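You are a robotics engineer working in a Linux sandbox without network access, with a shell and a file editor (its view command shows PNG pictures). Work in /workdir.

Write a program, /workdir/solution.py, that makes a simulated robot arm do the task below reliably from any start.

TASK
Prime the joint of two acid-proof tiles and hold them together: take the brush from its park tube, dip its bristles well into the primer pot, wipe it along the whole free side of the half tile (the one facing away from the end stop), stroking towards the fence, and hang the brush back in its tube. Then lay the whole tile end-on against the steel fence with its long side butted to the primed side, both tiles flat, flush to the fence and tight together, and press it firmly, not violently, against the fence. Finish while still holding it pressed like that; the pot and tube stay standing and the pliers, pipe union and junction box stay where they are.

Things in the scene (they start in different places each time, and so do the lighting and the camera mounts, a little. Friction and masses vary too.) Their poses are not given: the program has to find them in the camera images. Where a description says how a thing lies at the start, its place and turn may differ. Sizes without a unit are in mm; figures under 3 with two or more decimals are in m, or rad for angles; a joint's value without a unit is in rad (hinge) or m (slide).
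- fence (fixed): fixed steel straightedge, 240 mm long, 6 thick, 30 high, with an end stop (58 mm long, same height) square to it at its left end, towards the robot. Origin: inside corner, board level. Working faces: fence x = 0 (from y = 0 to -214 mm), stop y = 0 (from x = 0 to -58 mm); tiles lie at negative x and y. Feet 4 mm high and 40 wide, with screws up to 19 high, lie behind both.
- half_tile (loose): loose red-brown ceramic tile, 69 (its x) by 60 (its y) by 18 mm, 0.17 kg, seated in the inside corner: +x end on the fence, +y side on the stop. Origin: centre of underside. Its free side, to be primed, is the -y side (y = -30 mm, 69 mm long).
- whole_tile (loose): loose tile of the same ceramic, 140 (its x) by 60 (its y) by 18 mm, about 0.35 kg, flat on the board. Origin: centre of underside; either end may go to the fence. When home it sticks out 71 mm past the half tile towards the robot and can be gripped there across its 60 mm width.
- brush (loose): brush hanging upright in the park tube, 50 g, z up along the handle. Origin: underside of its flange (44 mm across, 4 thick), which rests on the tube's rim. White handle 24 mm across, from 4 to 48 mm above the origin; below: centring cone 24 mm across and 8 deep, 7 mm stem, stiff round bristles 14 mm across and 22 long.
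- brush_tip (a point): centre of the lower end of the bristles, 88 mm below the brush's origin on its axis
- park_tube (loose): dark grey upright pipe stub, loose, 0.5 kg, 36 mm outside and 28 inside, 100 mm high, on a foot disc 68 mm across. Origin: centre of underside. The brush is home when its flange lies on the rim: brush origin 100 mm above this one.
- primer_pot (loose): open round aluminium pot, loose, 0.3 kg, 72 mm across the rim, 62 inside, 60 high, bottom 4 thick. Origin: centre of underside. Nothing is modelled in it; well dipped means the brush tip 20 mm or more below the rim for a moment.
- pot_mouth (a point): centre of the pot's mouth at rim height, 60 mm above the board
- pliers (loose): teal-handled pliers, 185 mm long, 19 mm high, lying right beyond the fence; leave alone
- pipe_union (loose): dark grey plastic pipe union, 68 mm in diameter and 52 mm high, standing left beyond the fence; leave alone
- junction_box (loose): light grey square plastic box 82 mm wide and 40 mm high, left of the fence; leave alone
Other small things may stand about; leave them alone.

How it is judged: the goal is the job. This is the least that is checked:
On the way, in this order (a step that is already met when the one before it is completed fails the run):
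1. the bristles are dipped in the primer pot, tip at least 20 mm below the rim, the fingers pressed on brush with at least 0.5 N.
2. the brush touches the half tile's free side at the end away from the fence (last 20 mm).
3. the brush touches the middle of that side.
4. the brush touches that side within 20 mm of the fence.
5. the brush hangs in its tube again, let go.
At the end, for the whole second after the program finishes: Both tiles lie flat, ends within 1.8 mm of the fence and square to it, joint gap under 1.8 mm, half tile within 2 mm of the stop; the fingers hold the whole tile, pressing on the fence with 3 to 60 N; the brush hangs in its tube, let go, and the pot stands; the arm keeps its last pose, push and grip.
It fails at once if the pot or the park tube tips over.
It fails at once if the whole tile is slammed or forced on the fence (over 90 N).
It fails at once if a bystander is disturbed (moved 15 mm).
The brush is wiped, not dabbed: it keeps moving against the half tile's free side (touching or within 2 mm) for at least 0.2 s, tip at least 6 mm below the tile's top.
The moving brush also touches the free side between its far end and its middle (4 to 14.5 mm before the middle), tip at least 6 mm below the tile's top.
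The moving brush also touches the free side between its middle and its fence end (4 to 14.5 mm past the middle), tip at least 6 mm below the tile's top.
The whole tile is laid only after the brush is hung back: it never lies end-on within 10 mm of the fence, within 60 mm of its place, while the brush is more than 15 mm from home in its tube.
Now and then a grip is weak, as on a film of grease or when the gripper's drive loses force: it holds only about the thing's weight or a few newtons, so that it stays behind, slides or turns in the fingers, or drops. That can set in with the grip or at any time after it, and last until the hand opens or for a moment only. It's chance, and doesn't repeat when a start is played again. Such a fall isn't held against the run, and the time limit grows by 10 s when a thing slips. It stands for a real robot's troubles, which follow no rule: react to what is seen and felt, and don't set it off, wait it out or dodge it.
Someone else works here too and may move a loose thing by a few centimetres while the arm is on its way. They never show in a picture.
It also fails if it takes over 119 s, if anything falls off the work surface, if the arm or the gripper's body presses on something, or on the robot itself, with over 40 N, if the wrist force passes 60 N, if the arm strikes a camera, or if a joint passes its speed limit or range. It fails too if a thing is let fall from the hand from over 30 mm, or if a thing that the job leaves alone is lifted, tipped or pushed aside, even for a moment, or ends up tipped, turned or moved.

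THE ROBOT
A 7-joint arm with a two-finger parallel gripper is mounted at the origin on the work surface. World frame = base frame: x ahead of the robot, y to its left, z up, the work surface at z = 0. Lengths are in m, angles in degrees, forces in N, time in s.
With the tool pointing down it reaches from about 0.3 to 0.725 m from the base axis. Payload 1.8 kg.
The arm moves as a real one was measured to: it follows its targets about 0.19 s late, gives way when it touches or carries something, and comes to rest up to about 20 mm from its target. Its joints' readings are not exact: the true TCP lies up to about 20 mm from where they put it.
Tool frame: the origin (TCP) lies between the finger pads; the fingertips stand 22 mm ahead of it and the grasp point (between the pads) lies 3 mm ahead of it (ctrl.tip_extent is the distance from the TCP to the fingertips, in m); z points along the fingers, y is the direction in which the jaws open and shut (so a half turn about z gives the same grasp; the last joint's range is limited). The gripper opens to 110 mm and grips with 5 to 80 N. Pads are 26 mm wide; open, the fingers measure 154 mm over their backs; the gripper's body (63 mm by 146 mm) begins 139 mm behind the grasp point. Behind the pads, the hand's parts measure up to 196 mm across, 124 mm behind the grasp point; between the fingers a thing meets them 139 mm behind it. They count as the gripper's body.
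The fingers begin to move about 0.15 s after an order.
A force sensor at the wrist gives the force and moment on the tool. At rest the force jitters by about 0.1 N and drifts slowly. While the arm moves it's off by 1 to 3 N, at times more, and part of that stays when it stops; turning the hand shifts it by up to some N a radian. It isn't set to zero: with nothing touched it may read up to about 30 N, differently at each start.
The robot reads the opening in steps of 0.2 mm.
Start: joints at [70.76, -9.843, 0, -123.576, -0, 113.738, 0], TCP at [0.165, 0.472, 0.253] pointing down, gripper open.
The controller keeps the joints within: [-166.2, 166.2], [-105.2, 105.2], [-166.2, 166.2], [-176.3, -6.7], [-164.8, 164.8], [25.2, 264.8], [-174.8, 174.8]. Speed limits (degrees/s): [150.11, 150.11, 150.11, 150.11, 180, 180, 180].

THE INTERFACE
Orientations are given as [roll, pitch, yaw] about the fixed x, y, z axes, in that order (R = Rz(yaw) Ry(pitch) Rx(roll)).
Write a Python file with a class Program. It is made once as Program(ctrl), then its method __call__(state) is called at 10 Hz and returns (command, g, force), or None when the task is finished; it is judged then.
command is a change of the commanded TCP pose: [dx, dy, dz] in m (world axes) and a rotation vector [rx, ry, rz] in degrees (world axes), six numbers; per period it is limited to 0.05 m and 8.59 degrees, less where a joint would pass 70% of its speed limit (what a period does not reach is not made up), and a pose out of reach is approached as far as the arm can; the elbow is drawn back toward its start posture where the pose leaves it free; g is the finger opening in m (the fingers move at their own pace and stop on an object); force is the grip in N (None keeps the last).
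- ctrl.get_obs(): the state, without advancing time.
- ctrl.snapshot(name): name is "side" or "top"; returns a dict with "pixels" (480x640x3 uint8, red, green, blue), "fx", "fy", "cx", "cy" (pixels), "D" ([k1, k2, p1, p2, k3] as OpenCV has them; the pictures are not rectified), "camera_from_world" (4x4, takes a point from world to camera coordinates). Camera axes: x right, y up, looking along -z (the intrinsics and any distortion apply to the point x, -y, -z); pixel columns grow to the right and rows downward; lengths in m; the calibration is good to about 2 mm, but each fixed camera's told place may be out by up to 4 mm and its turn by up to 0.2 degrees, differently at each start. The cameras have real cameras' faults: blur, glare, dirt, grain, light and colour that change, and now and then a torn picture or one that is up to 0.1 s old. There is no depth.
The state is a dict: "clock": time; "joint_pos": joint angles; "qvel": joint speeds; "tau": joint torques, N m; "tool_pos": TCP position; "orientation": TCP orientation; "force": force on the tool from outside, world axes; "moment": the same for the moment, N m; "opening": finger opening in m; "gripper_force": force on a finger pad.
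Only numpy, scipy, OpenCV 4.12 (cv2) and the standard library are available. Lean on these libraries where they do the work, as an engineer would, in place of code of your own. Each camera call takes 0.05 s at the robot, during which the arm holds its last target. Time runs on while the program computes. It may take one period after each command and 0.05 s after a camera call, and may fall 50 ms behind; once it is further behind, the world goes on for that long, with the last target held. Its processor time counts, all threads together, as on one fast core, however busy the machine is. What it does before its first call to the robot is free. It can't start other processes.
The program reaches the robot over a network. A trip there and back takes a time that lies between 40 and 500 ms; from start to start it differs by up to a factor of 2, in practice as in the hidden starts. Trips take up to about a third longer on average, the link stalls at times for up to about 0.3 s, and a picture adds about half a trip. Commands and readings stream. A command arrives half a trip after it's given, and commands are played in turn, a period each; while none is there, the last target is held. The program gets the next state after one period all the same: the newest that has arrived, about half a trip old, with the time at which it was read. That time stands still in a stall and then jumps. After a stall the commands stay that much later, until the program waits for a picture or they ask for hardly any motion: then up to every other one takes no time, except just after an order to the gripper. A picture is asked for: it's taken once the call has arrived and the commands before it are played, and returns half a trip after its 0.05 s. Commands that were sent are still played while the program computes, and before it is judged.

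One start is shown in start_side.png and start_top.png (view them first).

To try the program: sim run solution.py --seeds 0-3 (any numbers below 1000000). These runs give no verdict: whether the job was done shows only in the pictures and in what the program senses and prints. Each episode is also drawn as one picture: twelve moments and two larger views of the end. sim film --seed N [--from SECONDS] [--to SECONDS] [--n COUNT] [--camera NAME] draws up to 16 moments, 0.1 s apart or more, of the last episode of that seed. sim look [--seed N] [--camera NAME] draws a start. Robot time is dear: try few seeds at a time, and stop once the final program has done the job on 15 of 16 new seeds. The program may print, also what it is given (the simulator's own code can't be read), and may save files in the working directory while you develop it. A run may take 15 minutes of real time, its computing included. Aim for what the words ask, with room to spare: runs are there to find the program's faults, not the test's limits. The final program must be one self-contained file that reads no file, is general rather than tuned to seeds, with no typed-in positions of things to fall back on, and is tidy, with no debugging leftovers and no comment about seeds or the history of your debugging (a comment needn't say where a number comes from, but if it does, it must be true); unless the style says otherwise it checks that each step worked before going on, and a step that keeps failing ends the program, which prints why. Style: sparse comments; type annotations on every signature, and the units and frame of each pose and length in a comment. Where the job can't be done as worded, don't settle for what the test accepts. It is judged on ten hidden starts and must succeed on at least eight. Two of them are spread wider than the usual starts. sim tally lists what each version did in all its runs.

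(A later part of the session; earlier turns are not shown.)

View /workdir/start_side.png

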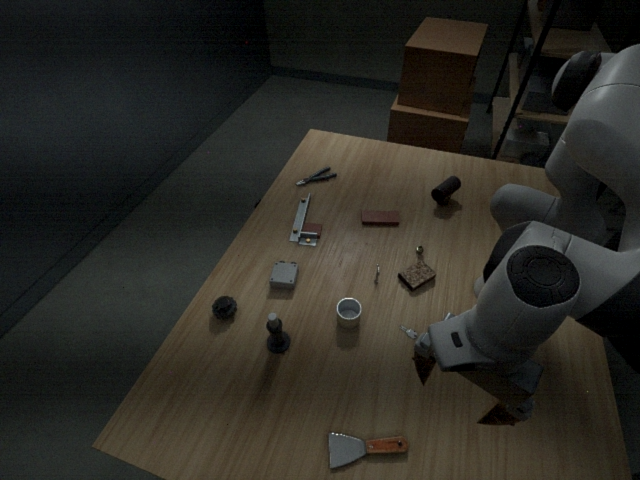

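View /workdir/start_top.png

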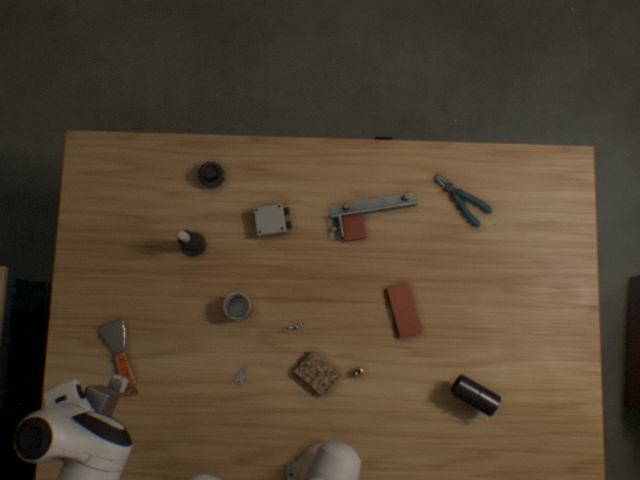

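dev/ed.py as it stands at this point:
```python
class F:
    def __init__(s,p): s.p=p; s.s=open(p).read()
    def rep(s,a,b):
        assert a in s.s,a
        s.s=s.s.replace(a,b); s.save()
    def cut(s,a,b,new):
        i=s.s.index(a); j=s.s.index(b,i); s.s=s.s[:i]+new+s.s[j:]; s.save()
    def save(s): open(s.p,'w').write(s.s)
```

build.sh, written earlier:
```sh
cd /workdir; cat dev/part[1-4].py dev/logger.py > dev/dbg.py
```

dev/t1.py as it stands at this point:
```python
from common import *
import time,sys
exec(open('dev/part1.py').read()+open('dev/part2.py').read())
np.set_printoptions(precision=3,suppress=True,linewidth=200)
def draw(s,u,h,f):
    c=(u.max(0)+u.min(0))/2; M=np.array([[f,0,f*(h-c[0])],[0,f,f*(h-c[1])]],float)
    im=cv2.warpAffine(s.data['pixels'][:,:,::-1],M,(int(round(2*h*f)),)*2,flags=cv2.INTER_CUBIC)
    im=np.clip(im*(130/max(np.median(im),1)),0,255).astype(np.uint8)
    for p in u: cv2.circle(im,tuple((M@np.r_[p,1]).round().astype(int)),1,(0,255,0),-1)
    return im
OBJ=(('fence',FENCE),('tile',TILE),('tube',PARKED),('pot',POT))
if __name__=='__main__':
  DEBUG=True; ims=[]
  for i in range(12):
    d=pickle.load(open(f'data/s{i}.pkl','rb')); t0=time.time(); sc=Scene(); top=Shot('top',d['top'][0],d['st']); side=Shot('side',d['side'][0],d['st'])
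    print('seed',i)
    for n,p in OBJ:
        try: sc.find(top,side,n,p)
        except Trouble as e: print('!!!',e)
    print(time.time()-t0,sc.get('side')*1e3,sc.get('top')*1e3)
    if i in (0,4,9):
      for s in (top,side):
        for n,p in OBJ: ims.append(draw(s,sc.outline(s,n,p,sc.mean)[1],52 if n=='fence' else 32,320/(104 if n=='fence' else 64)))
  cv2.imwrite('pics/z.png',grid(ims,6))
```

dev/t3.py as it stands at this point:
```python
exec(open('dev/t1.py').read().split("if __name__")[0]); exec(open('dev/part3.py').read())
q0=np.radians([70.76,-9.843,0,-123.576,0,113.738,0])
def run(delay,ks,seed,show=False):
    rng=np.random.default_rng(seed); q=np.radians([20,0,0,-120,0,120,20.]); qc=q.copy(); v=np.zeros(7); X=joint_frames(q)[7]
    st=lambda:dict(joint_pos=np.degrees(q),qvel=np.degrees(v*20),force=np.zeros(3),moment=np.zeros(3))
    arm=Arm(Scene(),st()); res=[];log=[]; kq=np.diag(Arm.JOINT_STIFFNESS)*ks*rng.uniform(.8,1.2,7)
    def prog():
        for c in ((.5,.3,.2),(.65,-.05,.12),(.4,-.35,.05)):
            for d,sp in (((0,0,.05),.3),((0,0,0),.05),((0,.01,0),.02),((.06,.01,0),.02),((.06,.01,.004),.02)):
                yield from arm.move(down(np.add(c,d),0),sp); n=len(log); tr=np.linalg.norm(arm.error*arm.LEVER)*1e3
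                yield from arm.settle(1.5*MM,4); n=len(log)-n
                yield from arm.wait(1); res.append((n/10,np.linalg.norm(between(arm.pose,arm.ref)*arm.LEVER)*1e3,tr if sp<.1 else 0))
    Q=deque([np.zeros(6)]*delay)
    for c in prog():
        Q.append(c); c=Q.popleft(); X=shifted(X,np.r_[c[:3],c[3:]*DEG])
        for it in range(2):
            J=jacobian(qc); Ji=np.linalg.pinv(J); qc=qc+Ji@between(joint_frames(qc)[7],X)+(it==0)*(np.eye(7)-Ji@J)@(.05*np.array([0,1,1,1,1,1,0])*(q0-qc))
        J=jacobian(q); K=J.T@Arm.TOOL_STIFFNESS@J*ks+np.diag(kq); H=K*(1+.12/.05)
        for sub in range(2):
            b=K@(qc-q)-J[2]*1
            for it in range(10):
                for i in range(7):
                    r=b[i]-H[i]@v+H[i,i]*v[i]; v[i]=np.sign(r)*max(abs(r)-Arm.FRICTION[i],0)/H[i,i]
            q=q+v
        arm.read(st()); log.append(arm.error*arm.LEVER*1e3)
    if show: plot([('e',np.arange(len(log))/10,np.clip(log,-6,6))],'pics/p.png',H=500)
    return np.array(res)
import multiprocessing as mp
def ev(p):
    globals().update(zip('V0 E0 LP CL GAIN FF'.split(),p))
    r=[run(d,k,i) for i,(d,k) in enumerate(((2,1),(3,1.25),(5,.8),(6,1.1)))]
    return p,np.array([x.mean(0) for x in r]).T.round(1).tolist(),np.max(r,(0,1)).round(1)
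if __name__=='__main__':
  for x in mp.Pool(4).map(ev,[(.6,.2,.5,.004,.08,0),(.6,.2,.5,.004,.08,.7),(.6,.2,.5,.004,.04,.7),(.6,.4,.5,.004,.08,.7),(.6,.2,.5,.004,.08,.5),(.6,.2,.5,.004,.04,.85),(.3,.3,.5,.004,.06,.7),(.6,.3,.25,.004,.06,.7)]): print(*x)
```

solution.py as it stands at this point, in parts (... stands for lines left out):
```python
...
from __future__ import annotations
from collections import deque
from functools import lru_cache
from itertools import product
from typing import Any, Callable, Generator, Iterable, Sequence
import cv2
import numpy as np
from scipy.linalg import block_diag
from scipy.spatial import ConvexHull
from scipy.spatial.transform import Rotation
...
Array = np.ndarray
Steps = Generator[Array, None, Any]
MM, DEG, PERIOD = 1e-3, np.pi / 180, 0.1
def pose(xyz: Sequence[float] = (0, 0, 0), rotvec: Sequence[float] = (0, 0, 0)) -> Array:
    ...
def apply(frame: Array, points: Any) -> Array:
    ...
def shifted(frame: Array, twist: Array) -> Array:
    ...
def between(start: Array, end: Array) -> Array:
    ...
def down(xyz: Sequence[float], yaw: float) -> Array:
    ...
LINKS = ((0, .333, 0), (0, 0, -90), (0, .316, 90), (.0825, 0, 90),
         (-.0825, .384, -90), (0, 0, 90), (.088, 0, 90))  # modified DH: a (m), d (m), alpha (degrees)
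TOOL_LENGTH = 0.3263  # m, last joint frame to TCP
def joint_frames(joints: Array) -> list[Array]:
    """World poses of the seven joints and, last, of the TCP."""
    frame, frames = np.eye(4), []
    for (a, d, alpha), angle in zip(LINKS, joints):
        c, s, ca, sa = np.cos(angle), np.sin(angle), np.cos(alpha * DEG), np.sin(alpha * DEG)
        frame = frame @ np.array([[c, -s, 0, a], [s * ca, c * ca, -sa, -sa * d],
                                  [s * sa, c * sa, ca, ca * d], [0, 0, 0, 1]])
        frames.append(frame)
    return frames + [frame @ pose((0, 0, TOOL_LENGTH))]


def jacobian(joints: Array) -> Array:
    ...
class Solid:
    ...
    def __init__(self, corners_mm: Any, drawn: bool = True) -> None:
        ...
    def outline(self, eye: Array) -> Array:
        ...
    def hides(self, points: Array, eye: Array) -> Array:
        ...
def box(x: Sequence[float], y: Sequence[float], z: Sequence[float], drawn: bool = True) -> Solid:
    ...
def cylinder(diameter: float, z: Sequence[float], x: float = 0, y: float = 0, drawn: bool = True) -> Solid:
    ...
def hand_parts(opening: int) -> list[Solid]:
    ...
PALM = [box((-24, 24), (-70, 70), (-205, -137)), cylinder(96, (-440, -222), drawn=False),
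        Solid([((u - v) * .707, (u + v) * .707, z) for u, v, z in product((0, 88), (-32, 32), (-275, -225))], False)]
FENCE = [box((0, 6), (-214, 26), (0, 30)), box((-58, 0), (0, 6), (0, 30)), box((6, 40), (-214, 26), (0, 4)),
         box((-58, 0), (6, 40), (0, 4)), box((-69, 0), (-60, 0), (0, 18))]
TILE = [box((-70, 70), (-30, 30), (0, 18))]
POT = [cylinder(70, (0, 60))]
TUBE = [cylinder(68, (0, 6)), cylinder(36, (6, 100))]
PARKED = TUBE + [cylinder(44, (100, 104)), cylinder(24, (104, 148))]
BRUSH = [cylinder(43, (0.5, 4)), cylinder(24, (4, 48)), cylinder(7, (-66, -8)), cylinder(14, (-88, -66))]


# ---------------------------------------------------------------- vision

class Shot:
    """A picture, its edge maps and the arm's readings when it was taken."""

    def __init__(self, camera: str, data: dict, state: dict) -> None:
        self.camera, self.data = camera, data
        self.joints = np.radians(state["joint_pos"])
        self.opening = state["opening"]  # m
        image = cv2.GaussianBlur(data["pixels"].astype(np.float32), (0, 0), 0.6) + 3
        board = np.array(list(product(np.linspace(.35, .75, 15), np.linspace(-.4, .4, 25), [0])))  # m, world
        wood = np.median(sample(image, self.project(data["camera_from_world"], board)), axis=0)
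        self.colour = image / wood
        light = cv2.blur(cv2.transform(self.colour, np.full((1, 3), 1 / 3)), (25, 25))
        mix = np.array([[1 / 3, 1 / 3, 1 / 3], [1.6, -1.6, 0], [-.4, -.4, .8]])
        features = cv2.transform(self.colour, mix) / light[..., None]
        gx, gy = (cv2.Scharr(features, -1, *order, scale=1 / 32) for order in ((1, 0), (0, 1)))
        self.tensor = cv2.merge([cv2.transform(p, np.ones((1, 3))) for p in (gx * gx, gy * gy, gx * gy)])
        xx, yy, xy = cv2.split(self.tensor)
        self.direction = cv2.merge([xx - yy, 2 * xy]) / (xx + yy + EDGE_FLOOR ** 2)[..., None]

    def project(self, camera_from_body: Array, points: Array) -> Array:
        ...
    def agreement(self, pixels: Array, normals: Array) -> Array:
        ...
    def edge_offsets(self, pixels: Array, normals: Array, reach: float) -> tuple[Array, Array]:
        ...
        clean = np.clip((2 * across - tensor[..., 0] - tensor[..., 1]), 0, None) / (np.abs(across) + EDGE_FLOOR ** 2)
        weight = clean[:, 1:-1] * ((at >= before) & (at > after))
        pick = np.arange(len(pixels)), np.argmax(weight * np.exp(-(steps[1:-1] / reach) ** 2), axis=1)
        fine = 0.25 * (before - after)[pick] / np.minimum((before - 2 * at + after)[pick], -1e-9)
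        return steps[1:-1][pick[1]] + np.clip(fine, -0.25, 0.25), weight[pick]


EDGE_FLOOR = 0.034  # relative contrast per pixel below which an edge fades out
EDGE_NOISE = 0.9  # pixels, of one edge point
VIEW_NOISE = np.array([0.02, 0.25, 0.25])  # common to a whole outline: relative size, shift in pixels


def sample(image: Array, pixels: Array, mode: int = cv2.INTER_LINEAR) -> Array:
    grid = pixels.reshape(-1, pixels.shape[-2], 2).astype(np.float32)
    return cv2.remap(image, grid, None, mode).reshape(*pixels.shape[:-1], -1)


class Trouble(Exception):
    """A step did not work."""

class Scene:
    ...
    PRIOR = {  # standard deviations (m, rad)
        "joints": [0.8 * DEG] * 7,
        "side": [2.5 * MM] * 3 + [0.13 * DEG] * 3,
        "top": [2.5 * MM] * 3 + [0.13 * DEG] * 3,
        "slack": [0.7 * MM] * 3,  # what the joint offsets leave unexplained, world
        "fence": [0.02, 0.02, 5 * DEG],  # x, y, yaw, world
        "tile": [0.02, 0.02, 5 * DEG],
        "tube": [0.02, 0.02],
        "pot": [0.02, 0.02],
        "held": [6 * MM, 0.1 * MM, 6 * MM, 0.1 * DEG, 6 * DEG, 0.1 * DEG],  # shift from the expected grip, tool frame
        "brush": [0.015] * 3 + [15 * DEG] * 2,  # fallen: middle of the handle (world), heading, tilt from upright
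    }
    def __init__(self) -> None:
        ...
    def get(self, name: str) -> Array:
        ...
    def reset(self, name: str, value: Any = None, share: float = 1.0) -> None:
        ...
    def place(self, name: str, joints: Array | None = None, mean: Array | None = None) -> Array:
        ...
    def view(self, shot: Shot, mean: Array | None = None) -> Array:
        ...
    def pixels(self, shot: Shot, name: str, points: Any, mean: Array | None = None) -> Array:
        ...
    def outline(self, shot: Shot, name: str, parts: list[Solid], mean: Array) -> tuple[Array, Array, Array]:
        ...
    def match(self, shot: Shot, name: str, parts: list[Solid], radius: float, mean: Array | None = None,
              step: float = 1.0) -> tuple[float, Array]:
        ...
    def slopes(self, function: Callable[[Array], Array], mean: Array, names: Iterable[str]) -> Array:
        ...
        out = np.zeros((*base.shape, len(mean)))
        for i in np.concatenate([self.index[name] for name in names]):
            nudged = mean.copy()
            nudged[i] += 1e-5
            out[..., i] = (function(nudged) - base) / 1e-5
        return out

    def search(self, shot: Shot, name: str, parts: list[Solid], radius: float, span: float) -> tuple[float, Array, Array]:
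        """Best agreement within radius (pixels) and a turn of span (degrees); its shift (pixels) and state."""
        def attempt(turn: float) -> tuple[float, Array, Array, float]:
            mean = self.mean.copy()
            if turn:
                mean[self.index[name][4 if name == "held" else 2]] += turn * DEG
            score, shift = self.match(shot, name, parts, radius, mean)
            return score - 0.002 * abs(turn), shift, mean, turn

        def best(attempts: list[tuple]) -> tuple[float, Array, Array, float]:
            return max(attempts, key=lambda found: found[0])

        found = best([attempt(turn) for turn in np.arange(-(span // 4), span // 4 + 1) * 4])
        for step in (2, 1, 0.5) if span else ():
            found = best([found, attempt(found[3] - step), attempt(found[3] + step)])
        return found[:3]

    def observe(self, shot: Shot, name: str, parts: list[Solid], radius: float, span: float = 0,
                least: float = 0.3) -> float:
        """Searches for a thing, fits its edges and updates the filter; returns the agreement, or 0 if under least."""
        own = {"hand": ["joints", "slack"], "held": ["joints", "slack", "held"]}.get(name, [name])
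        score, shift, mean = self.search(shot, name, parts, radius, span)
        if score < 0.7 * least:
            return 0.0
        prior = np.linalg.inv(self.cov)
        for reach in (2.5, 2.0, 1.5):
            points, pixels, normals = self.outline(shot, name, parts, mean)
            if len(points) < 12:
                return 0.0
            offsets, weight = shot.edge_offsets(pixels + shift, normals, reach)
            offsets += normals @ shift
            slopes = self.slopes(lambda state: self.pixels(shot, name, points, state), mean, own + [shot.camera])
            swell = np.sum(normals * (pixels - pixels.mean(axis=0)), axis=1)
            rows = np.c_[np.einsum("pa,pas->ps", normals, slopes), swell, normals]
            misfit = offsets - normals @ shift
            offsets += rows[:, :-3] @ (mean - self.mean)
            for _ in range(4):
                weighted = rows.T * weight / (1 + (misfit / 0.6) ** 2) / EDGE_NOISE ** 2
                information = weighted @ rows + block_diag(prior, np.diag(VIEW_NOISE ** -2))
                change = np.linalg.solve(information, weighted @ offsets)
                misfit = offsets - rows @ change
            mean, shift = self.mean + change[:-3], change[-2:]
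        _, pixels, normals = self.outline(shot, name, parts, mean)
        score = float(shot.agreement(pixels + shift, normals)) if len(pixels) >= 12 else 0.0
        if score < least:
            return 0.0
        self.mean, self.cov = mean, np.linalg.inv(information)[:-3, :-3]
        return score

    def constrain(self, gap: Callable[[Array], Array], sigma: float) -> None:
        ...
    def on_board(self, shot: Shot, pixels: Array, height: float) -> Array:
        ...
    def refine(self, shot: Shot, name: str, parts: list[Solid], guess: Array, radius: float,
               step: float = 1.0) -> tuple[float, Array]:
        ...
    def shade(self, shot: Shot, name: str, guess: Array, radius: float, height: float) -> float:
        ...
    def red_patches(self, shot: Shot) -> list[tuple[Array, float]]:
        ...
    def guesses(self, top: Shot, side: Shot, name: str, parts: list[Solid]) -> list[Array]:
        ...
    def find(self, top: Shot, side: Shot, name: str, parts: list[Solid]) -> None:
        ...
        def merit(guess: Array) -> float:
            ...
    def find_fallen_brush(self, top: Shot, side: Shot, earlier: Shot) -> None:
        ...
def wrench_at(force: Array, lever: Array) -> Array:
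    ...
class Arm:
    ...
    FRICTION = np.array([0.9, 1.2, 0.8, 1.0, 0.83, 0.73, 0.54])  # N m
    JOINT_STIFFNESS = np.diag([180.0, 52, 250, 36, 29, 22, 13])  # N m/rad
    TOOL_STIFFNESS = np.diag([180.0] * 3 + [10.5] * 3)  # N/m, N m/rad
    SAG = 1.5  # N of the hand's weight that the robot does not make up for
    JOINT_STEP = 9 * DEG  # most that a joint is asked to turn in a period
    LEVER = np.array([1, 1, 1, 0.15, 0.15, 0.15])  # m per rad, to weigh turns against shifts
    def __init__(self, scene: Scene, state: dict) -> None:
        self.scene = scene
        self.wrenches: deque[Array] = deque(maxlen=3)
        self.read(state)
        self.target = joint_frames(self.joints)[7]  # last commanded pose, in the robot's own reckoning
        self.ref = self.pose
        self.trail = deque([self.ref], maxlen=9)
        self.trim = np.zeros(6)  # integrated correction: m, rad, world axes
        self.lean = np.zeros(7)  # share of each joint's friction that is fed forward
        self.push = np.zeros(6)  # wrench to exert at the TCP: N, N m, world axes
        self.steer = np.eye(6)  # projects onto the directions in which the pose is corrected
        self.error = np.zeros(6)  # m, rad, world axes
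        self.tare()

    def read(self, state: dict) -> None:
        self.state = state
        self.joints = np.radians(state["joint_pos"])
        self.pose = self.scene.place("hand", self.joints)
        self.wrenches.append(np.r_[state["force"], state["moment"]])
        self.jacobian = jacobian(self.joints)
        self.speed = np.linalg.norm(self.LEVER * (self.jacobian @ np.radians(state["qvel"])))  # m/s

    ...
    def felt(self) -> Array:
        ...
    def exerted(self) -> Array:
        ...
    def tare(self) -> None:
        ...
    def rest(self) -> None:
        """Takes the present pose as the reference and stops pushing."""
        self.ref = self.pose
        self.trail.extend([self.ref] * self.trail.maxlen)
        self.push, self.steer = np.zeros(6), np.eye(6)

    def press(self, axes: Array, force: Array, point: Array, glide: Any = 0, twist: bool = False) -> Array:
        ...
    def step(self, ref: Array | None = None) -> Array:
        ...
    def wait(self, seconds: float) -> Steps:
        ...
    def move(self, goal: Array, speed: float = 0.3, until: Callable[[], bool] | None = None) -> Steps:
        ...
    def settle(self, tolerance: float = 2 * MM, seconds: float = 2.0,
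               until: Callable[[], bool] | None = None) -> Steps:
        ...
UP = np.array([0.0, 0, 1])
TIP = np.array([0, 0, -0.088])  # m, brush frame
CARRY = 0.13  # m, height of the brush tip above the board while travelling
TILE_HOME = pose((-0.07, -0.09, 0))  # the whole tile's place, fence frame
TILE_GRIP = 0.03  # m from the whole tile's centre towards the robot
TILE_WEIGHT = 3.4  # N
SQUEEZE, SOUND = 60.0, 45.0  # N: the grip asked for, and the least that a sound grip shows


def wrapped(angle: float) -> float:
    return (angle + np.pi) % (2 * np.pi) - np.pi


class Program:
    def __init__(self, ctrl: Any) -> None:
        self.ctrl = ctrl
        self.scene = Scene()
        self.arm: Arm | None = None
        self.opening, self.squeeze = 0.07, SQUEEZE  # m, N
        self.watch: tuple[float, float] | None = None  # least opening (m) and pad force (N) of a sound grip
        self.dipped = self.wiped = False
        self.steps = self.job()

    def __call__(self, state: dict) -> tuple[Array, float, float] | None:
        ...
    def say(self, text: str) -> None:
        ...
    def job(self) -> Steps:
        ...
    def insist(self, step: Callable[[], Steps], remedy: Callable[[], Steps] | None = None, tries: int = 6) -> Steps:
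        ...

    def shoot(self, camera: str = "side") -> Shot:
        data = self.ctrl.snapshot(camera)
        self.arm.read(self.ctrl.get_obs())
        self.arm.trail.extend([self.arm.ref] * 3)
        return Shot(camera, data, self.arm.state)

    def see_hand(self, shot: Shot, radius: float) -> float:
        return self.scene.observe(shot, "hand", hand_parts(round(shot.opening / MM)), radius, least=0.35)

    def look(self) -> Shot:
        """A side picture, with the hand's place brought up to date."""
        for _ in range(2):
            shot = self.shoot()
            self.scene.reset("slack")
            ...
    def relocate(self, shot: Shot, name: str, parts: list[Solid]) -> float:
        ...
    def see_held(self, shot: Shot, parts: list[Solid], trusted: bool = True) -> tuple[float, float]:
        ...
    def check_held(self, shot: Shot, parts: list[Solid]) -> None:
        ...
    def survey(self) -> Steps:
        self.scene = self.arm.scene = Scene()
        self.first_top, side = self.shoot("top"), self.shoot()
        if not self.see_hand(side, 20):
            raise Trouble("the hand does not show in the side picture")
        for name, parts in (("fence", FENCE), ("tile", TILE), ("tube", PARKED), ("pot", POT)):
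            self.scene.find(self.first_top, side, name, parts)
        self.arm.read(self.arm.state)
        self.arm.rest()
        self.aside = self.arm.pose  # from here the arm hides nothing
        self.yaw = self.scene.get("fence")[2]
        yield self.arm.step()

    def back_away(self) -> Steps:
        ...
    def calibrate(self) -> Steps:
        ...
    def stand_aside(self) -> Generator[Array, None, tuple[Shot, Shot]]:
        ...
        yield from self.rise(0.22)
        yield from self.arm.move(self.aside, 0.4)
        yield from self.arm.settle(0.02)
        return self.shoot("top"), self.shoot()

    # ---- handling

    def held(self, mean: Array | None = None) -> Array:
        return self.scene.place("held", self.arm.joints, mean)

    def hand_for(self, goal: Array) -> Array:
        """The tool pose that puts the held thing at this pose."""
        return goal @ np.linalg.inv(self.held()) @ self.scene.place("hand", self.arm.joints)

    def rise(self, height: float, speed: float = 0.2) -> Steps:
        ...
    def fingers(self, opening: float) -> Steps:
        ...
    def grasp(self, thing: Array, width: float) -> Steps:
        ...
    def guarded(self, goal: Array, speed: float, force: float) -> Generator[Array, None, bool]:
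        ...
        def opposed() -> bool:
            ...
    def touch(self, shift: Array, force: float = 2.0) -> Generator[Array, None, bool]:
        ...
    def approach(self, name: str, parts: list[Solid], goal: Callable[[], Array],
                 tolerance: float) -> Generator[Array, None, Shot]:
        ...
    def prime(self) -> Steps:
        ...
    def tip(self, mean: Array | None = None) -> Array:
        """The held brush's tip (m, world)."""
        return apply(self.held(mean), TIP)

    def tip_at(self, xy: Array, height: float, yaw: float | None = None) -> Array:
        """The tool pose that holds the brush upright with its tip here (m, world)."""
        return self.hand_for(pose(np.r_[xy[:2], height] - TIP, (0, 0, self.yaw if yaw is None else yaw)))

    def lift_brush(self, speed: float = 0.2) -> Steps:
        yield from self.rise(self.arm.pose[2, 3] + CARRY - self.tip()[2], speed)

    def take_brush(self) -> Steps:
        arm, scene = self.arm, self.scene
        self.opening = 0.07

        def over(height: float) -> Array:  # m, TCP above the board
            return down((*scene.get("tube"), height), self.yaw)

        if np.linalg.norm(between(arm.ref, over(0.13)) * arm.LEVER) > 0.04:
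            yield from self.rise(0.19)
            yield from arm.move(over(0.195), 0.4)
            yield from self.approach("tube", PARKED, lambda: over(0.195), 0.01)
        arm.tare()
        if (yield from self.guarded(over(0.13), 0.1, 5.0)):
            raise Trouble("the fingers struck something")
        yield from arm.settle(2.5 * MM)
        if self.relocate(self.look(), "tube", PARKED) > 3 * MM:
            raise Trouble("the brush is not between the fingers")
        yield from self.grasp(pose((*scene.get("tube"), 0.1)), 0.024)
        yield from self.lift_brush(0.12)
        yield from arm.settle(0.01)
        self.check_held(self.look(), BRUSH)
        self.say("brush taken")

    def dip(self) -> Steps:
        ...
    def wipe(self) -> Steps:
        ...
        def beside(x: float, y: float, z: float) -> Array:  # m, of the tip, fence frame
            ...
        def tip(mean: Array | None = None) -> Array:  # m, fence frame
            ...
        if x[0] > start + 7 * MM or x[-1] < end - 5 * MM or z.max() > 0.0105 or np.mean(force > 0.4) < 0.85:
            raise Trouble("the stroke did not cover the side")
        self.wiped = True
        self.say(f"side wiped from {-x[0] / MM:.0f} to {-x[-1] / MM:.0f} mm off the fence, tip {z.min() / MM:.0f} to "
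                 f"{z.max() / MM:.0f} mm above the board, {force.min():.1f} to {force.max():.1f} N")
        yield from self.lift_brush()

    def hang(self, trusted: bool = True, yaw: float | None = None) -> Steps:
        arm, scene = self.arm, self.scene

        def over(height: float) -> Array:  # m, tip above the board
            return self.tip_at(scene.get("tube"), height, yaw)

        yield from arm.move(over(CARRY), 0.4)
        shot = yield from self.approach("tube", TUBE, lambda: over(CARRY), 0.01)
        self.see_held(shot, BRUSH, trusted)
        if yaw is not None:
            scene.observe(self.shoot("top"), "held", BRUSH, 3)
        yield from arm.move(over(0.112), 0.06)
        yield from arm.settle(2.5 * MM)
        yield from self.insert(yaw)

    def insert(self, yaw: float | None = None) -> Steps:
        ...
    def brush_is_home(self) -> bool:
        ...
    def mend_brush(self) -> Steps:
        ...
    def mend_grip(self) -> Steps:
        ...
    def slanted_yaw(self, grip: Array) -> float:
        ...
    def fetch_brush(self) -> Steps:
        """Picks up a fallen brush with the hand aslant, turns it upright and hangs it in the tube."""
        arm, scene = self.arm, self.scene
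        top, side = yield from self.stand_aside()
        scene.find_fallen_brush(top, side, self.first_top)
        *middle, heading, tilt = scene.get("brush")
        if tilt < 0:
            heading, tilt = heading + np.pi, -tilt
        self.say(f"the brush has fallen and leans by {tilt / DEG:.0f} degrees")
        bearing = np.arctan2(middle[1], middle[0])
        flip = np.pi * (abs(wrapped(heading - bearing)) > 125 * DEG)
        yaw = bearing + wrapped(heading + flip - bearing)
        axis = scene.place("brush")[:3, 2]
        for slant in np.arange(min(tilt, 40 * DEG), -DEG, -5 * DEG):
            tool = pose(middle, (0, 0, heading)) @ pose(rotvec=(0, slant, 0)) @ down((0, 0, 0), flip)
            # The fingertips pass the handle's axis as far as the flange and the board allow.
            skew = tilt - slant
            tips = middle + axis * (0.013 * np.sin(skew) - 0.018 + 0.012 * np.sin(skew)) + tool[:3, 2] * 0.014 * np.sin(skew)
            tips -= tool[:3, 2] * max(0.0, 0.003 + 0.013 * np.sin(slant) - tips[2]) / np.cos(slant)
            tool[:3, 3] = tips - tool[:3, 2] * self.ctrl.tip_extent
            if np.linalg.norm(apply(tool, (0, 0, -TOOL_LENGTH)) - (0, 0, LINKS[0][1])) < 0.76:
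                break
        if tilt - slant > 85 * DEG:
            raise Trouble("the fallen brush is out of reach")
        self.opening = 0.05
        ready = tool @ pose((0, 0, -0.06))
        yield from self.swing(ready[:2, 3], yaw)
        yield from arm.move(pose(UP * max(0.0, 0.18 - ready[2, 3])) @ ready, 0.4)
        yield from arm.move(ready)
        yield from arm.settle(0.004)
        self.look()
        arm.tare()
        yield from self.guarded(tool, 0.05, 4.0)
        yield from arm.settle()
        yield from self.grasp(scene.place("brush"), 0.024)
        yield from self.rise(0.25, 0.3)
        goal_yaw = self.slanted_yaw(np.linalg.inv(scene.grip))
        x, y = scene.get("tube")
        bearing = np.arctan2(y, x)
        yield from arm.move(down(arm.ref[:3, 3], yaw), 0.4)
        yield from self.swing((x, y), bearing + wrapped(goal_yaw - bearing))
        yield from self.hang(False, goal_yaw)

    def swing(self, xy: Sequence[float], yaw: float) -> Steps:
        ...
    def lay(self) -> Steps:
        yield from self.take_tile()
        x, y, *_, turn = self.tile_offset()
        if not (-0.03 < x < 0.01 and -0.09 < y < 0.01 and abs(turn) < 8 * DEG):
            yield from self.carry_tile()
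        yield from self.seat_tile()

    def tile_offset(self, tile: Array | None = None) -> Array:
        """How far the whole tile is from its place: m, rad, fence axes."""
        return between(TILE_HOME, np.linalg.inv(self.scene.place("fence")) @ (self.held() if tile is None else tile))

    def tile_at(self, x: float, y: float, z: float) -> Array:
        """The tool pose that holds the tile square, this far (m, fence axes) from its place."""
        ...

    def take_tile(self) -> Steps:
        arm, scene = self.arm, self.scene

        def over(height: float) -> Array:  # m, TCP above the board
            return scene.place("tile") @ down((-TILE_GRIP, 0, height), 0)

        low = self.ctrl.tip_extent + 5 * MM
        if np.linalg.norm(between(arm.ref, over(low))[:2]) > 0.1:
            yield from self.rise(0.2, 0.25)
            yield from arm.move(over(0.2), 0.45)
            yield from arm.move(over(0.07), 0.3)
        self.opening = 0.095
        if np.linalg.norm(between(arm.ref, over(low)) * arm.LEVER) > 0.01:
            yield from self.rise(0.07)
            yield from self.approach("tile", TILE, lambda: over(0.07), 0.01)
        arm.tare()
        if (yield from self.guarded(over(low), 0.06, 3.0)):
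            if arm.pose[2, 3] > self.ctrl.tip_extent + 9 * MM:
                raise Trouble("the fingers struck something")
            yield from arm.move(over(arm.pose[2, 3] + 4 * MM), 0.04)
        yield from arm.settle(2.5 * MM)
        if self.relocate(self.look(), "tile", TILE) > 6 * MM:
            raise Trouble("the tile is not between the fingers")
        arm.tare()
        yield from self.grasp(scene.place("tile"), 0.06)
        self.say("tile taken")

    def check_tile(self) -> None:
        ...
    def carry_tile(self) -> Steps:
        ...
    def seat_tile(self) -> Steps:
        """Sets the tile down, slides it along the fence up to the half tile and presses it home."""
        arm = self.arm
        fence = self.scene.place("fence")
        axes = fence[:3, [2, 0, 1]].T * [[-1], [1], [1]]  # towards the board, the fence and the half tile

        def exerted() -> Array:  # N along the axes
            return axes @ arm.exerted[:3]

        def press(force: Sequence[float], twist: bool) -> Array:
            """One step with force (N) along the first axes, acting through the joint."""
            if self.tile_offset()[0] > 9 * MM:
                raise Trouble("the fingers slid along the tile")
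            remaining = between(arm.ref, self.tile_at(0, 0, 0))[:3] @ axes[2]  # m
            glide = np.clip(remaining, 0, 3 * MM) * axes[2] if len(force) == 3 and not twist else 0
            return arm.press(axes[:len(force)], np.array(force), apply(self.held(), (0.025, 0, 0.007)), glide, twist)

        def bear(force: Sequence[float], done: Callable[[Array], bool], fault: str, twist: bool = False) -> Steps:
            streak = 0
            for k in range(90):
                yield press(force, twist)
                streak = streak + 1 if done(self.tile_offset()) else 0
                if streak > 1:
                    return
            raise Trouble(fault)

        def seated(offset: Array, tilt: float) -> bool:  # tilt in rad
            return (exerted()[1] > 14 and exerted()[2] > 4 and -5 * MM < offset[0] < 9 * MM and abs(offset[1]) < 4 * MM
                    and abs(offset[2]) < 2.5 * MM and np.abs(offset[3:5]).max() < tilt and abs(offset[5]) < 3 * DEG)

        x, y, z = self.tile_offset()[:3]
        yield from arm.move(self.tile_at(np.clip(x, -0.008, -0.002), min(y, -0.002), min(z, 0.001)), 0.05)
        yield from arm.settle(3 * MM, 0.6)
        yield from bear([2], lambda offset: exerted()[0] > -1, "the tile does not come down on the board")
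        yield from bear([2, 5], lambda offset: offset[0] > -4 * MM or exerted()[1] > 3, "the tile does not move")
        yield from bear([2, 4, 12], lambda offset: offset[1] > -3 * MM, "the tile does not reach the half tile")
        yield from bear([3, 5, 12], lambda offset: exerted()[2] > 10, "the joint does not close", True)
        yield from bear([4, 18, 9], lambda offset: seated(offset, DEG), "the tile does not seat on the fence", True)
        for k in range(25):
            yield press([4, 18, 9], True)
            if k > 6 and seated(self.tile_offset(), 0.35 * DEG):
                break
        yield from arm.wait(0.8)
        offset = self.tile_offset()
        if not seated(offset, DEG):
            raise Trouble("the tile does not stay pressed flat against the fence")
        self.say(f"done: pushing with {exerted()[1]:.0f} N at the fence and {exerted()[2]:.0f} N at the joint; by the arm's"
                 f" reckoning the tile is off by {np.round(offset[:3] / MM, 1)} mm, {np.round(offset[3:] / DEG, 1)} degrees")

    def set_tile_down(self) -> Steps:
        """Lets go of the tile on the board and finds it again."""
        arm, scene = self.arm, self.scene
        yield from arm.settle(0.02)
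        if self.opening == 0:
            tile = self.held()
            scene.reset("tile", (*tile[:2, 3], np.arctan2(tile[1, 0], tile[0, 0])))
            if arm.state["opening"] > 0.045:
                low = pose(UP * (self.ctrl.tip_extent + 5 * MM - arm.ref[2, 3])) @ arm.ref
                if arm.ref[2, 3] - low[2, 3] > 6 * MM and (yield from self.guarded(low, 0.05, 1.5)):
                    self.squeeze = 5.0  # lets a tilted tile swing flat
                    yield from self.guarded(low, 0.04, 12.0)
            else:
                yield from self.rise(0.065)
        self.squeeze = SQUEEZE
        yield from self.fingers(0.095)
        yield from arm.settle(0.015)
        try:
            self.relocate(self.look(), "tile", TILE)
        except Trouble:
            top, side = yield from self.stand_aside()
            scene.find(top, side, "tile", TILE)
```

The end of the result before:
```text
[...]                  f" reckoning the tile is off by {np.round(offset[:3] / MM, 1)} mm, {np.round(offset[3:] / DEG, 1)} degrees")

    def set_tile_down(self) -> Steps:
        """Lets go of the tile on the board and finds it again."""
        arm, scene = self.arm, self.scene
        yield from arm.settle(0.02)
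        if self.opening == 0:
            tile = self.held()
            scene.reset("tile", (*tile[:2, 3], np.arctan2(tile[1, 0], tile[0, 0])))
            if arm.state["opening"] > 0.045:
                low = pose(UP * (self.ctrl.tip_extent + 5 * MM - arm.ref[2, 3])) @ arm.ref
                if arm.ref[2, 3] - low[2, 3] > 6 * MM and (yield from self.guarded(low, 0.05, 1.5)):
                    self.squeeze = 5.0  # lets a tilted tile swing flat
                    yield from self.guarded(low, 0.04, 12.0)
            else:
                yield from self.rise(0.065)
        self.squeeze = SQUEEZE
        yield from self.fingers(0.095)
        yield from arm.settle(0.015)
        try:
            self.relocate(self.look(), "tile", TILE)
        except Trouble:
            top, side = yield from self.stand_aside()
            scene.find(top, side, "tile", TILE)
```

```bash
cd /workdir && cat > /tmp/e.py <<'EOF'
import sys; sys.path.insert(0,'dev')
from ed import F
f=F('dev/part1.py')
s=f.s
i=s.index('EDGE_FLOOR = 0.034'); block=s[i:].rstrip('\n')+'\n'
f.s=s[:i].rstrip('\n')+'\n'; f.save()
f.rep('class Shot:', block+'\n\nclass Shot:')
f.rep('''def sample(image: Array, pixels: Array, mode: int = cv2.INTER_LINEAR) -> Array:
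''','''def sample(image: Array, pixels: Array, mode: int = cv2.INTER_LINEAR) -> Array:
    """A picture's values at pixels (last axes: point, xy)."""
''')
f.rep('''        self.joints = np.radians(state["joint_pos"])
        self.opening''','''        self.joints = np.radians(state["joint_pos"])  # rad
        self.opening''')
f.rep('"""World poses of the seven joints and, last, of the TCP."""','"""World poses of the seven joints (angles in rad) and, last, of the TCP."""')
f=F('dev/part2.py')
f.rep('''    def search(self, shot: Shot, name: str, parts: list[Solid], radius: float, span: float) -> tuple[float, Array, Array]:
''','''    def search(self, shot: Shot, name: str, parts: list[Solid], radius: float,
               span: float) -> tuple[float, Array, Array]:
''')
f.rep('''"""Searches for a thing, fits its edges and updates the filter; returns the agreement, or 0 if under least."""''',
 '''"""Searches for a thing within radius (pixels) and span (degrees), fits its edges and updates the filter.

        Returns the agreement, or 0 if that is under least.
        """''')
f=F('dev/part3.py')
f.rep('''        self.ref = self.pose
        self.trail = deque''','''        self.ref = self.pose  # where the true TCP is meant to be, world
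        self.trail = deque''')
f.rep('''        self.joints = np.radians(state["joint_pos"])
        self.pose = self.scene.place("hand", self.joints)
''','''        self.joints = np.radians(state["joint_pos"])  # rad
        self.pose = self.scene.place("hand", self.joints)  # best estimate of the true TCP, world
''')
f=F('dev/part4.py')
f.rep('''def wrapped(angle: float) -> float:
''','''def wrapped(angle: float) -> float:
    """The same angle (rad) within half a turn of zero."""
''')
f.rep('''        self.dipped = self.wiped = False
''','''        self.first_top: Shot | None = None  # the board before anything was handled
        self.aside = np.eye(4)  # tool pose (world) from which the arm hides nothing; set by the survey
        self.yaw = 0.0  # rad, of the fence in the world; set by the survey
        self.dipped = self.wiped = False
''')
f.rep("self.aside = self.arm.pose  # from here the arm hides nothing","self.aside = self.arm.pose")
f.rep('''            tips = middle + axis * (0.013 * np.sin(skew) - 0.018 + 0.012 * np.sin(skew)) + tool[:3, 2] * 0.014 * np.sin(skew)
''','''            tips = middle + axis * (0.025 * skew - 0.018) + tool[:3, 2] * 0.014 * skew  # m, world
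''')
f.rep("            skew = tilt - slant\n","            skew = np.sin(tilt - slant)\n")
f.rep('''    def tile_offset(self, tile: Array | None = None) -> Array:''','''    def tile_offset(self) -> Array:''')
f.rep('''@ (self.held() if tile is None else tile))''','''@ self.held())''')
f.rep('''"""How far the whole tile is from its place: m, rad, fence axes."""''','''"""How far the held tile is from its place: m, rad, fence axes."""''')
f.rep('''            for k in range(90):
                yield press(force, twist)
                if DEBUG and k % 5 == 4: self.say''','''            for _ in range(90):
                yield press(force, twist)
                if DEBUG and _ % 5 == 4: self.say''')
f.cut('''        self.say(f"done: pushing''','''    def set_tile_down''','''        self.say(f"done: pushing with {exerted()[1]:.0f} N at the fence and {exerted()[2]:.0f} N at the joint; "
                 f"by the arm's reckoning the tile is off by {np.round(offset[:3] / MM, 1)} mm, "
                 f"{np.round(offset[3:] / DEG, 1)} degrees")

''')
f.rep('''    def see_hand(self, shot: Shot, radius: float) -> float:
''','''    def see_hand(self, shot: Shot, radius: float) -> float:
        """Fits the hand within radius (pixels) of where it is expected; returns the agreement."""
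''')
f.rep('''    def lift_brush(self, speed: float = 0.2) -> Steps:
''','''    def lift_brush(self, speed: float = 0.2) -> Steps:
        """Rises to the travelling height at speed (m/s)."""
''')
f.rep('''    def hang(self, trusted: bool = True, yaw: float | None = None) -> Steps:
''','''    def hang(self, trusted: bool = True, yaw: float | None = None) -> Steps:
        """Hangs the brush in its tube; yaw (rad, world) is given when the hand holds it aslant."""
''')
f.rep('''    def held(self, mean: Array | None = None) -> Array:
''','''    def held(self, mean: Array | None = None) -> Array:
        """World pose of the held thing."""
''')
f.rep("        self.opening = 0.07\n\n        def over","        self.opening = 0.07  # m\n\n        def over")
f.rep("        low = self.ctrl.tip_extent + 5 * MM\n","        low = self.ctrl.tip_extent + 5 * MM  # m, TCP above the board when gripping\n")
f.rep("        ready = tool @ pose((0, 0, -0.06))\n","        ready = tool @ pose((0, 0, -0.06))  # world, backed off along the fingers\n")
EOF
python3 /tmp/e.py && sh dev/build.sh && awk 'length>120{print FILENAME": "FNR}' solution.py; grep -n -i "debug\|seed" solution.py; python3 -m pyflakes solution.py 2>&1 | head; python3 -c "import ast;ast.parse(open('solution.py').read())"; sed -n 155,182p solution.py; sed -n 208,222p solution.py; nproc
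```

```text
EDGE_NOISE = 0.9  # pixels, of one edge point
VIEW_NOISE = np.array([0.02, 0.25, 0.25])  # common to a whole outline: relative size, shift in pixels


def sample(image: Array, pixels: Array, mode: int = cv2.INTER_LINEAR) -> Array:
    """A picture's values at pixels (last axes: point, xy)."""
    grid = pixels.reshape(-1, pixels.shape[-2], 2).astype(np.float32)
    return cv2.remap(image, grid, None, mode).reshape(*pixels.shape[:-1], -1)


class Shot:
    """A picture, its edge maps and the arm's readings when it was taken."""

    def __init__(self, camera: str, data: dict, state: dict) -> None:
        self.camera, self.data = camera, data
        self.joints = np.radians(state["joint_pos"])  # rad
        self.opening = state["opening"]  # m
        image = cv2.GaussianBlur(data["pixels"].astype(np.float32), (0, 0), 0.6) + 3
        board = np.array(list(product(np.linspace(.35, .75, 15), np.linspace(-.4, .4, 25), [0])))  # m, world
        wood = np.median(sample(image, self.project(data["camera_from_world"], board)), axis=0)
        self.colour = image / wood
        light = cv2.blur(cv2.transform(self.colour, np.full((1, 3), 1 / 3)), (25, 25))
        mix = np.array([[1 / 3, 1 / 3, 1 / 3], [1.6, -1.6, 0], [-.4, -.4, .8]])
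        features = cv2.transform(self.colour, mix) / light[..., None]
        gx, gy = (cv2.Scharr(features, -1, *order, scale=1 / 32) for order in ((1, 0), (0, 1)))
        self.tensor = cv2.merge([cv2.transform(p, np.ones((1, 3))) for p in (gx * gx, gy * gy, gx * gy)])
        xx, yy, xy = cv2.split(self.tensor)
        self.direction = cv2.merge([xx - yy, 2 * xy]) / (xx + yy + EDGE_FLOOR ** 2)[..., None]
        weight = clean[:, 1:-1] * ((at >= before) & (at > after))
        pick = np.arange(len(pixels)), np.argmax(weight * np.exp(-(steps[1:-1] / reach) ** 2), axis=1)
        fine = 0.25 * (before - after)[pick] / np.minimum((before - 2 * at + after)[pick], -1e-9)
        return steps[1:-1][pick[1]] + np.clip(fine, -0.25, 0.25), weight[pick]


class Trouble(Exception):
    """A step did not work."""


class Scene:
    """Kalman filter over joint offsets, camera errors and the things' poses, fed by edges in pictures."""

    PRIOR = {  # standard deviations (m, rad)
        "joints": [0.8 * DEG] * 7,
4
```

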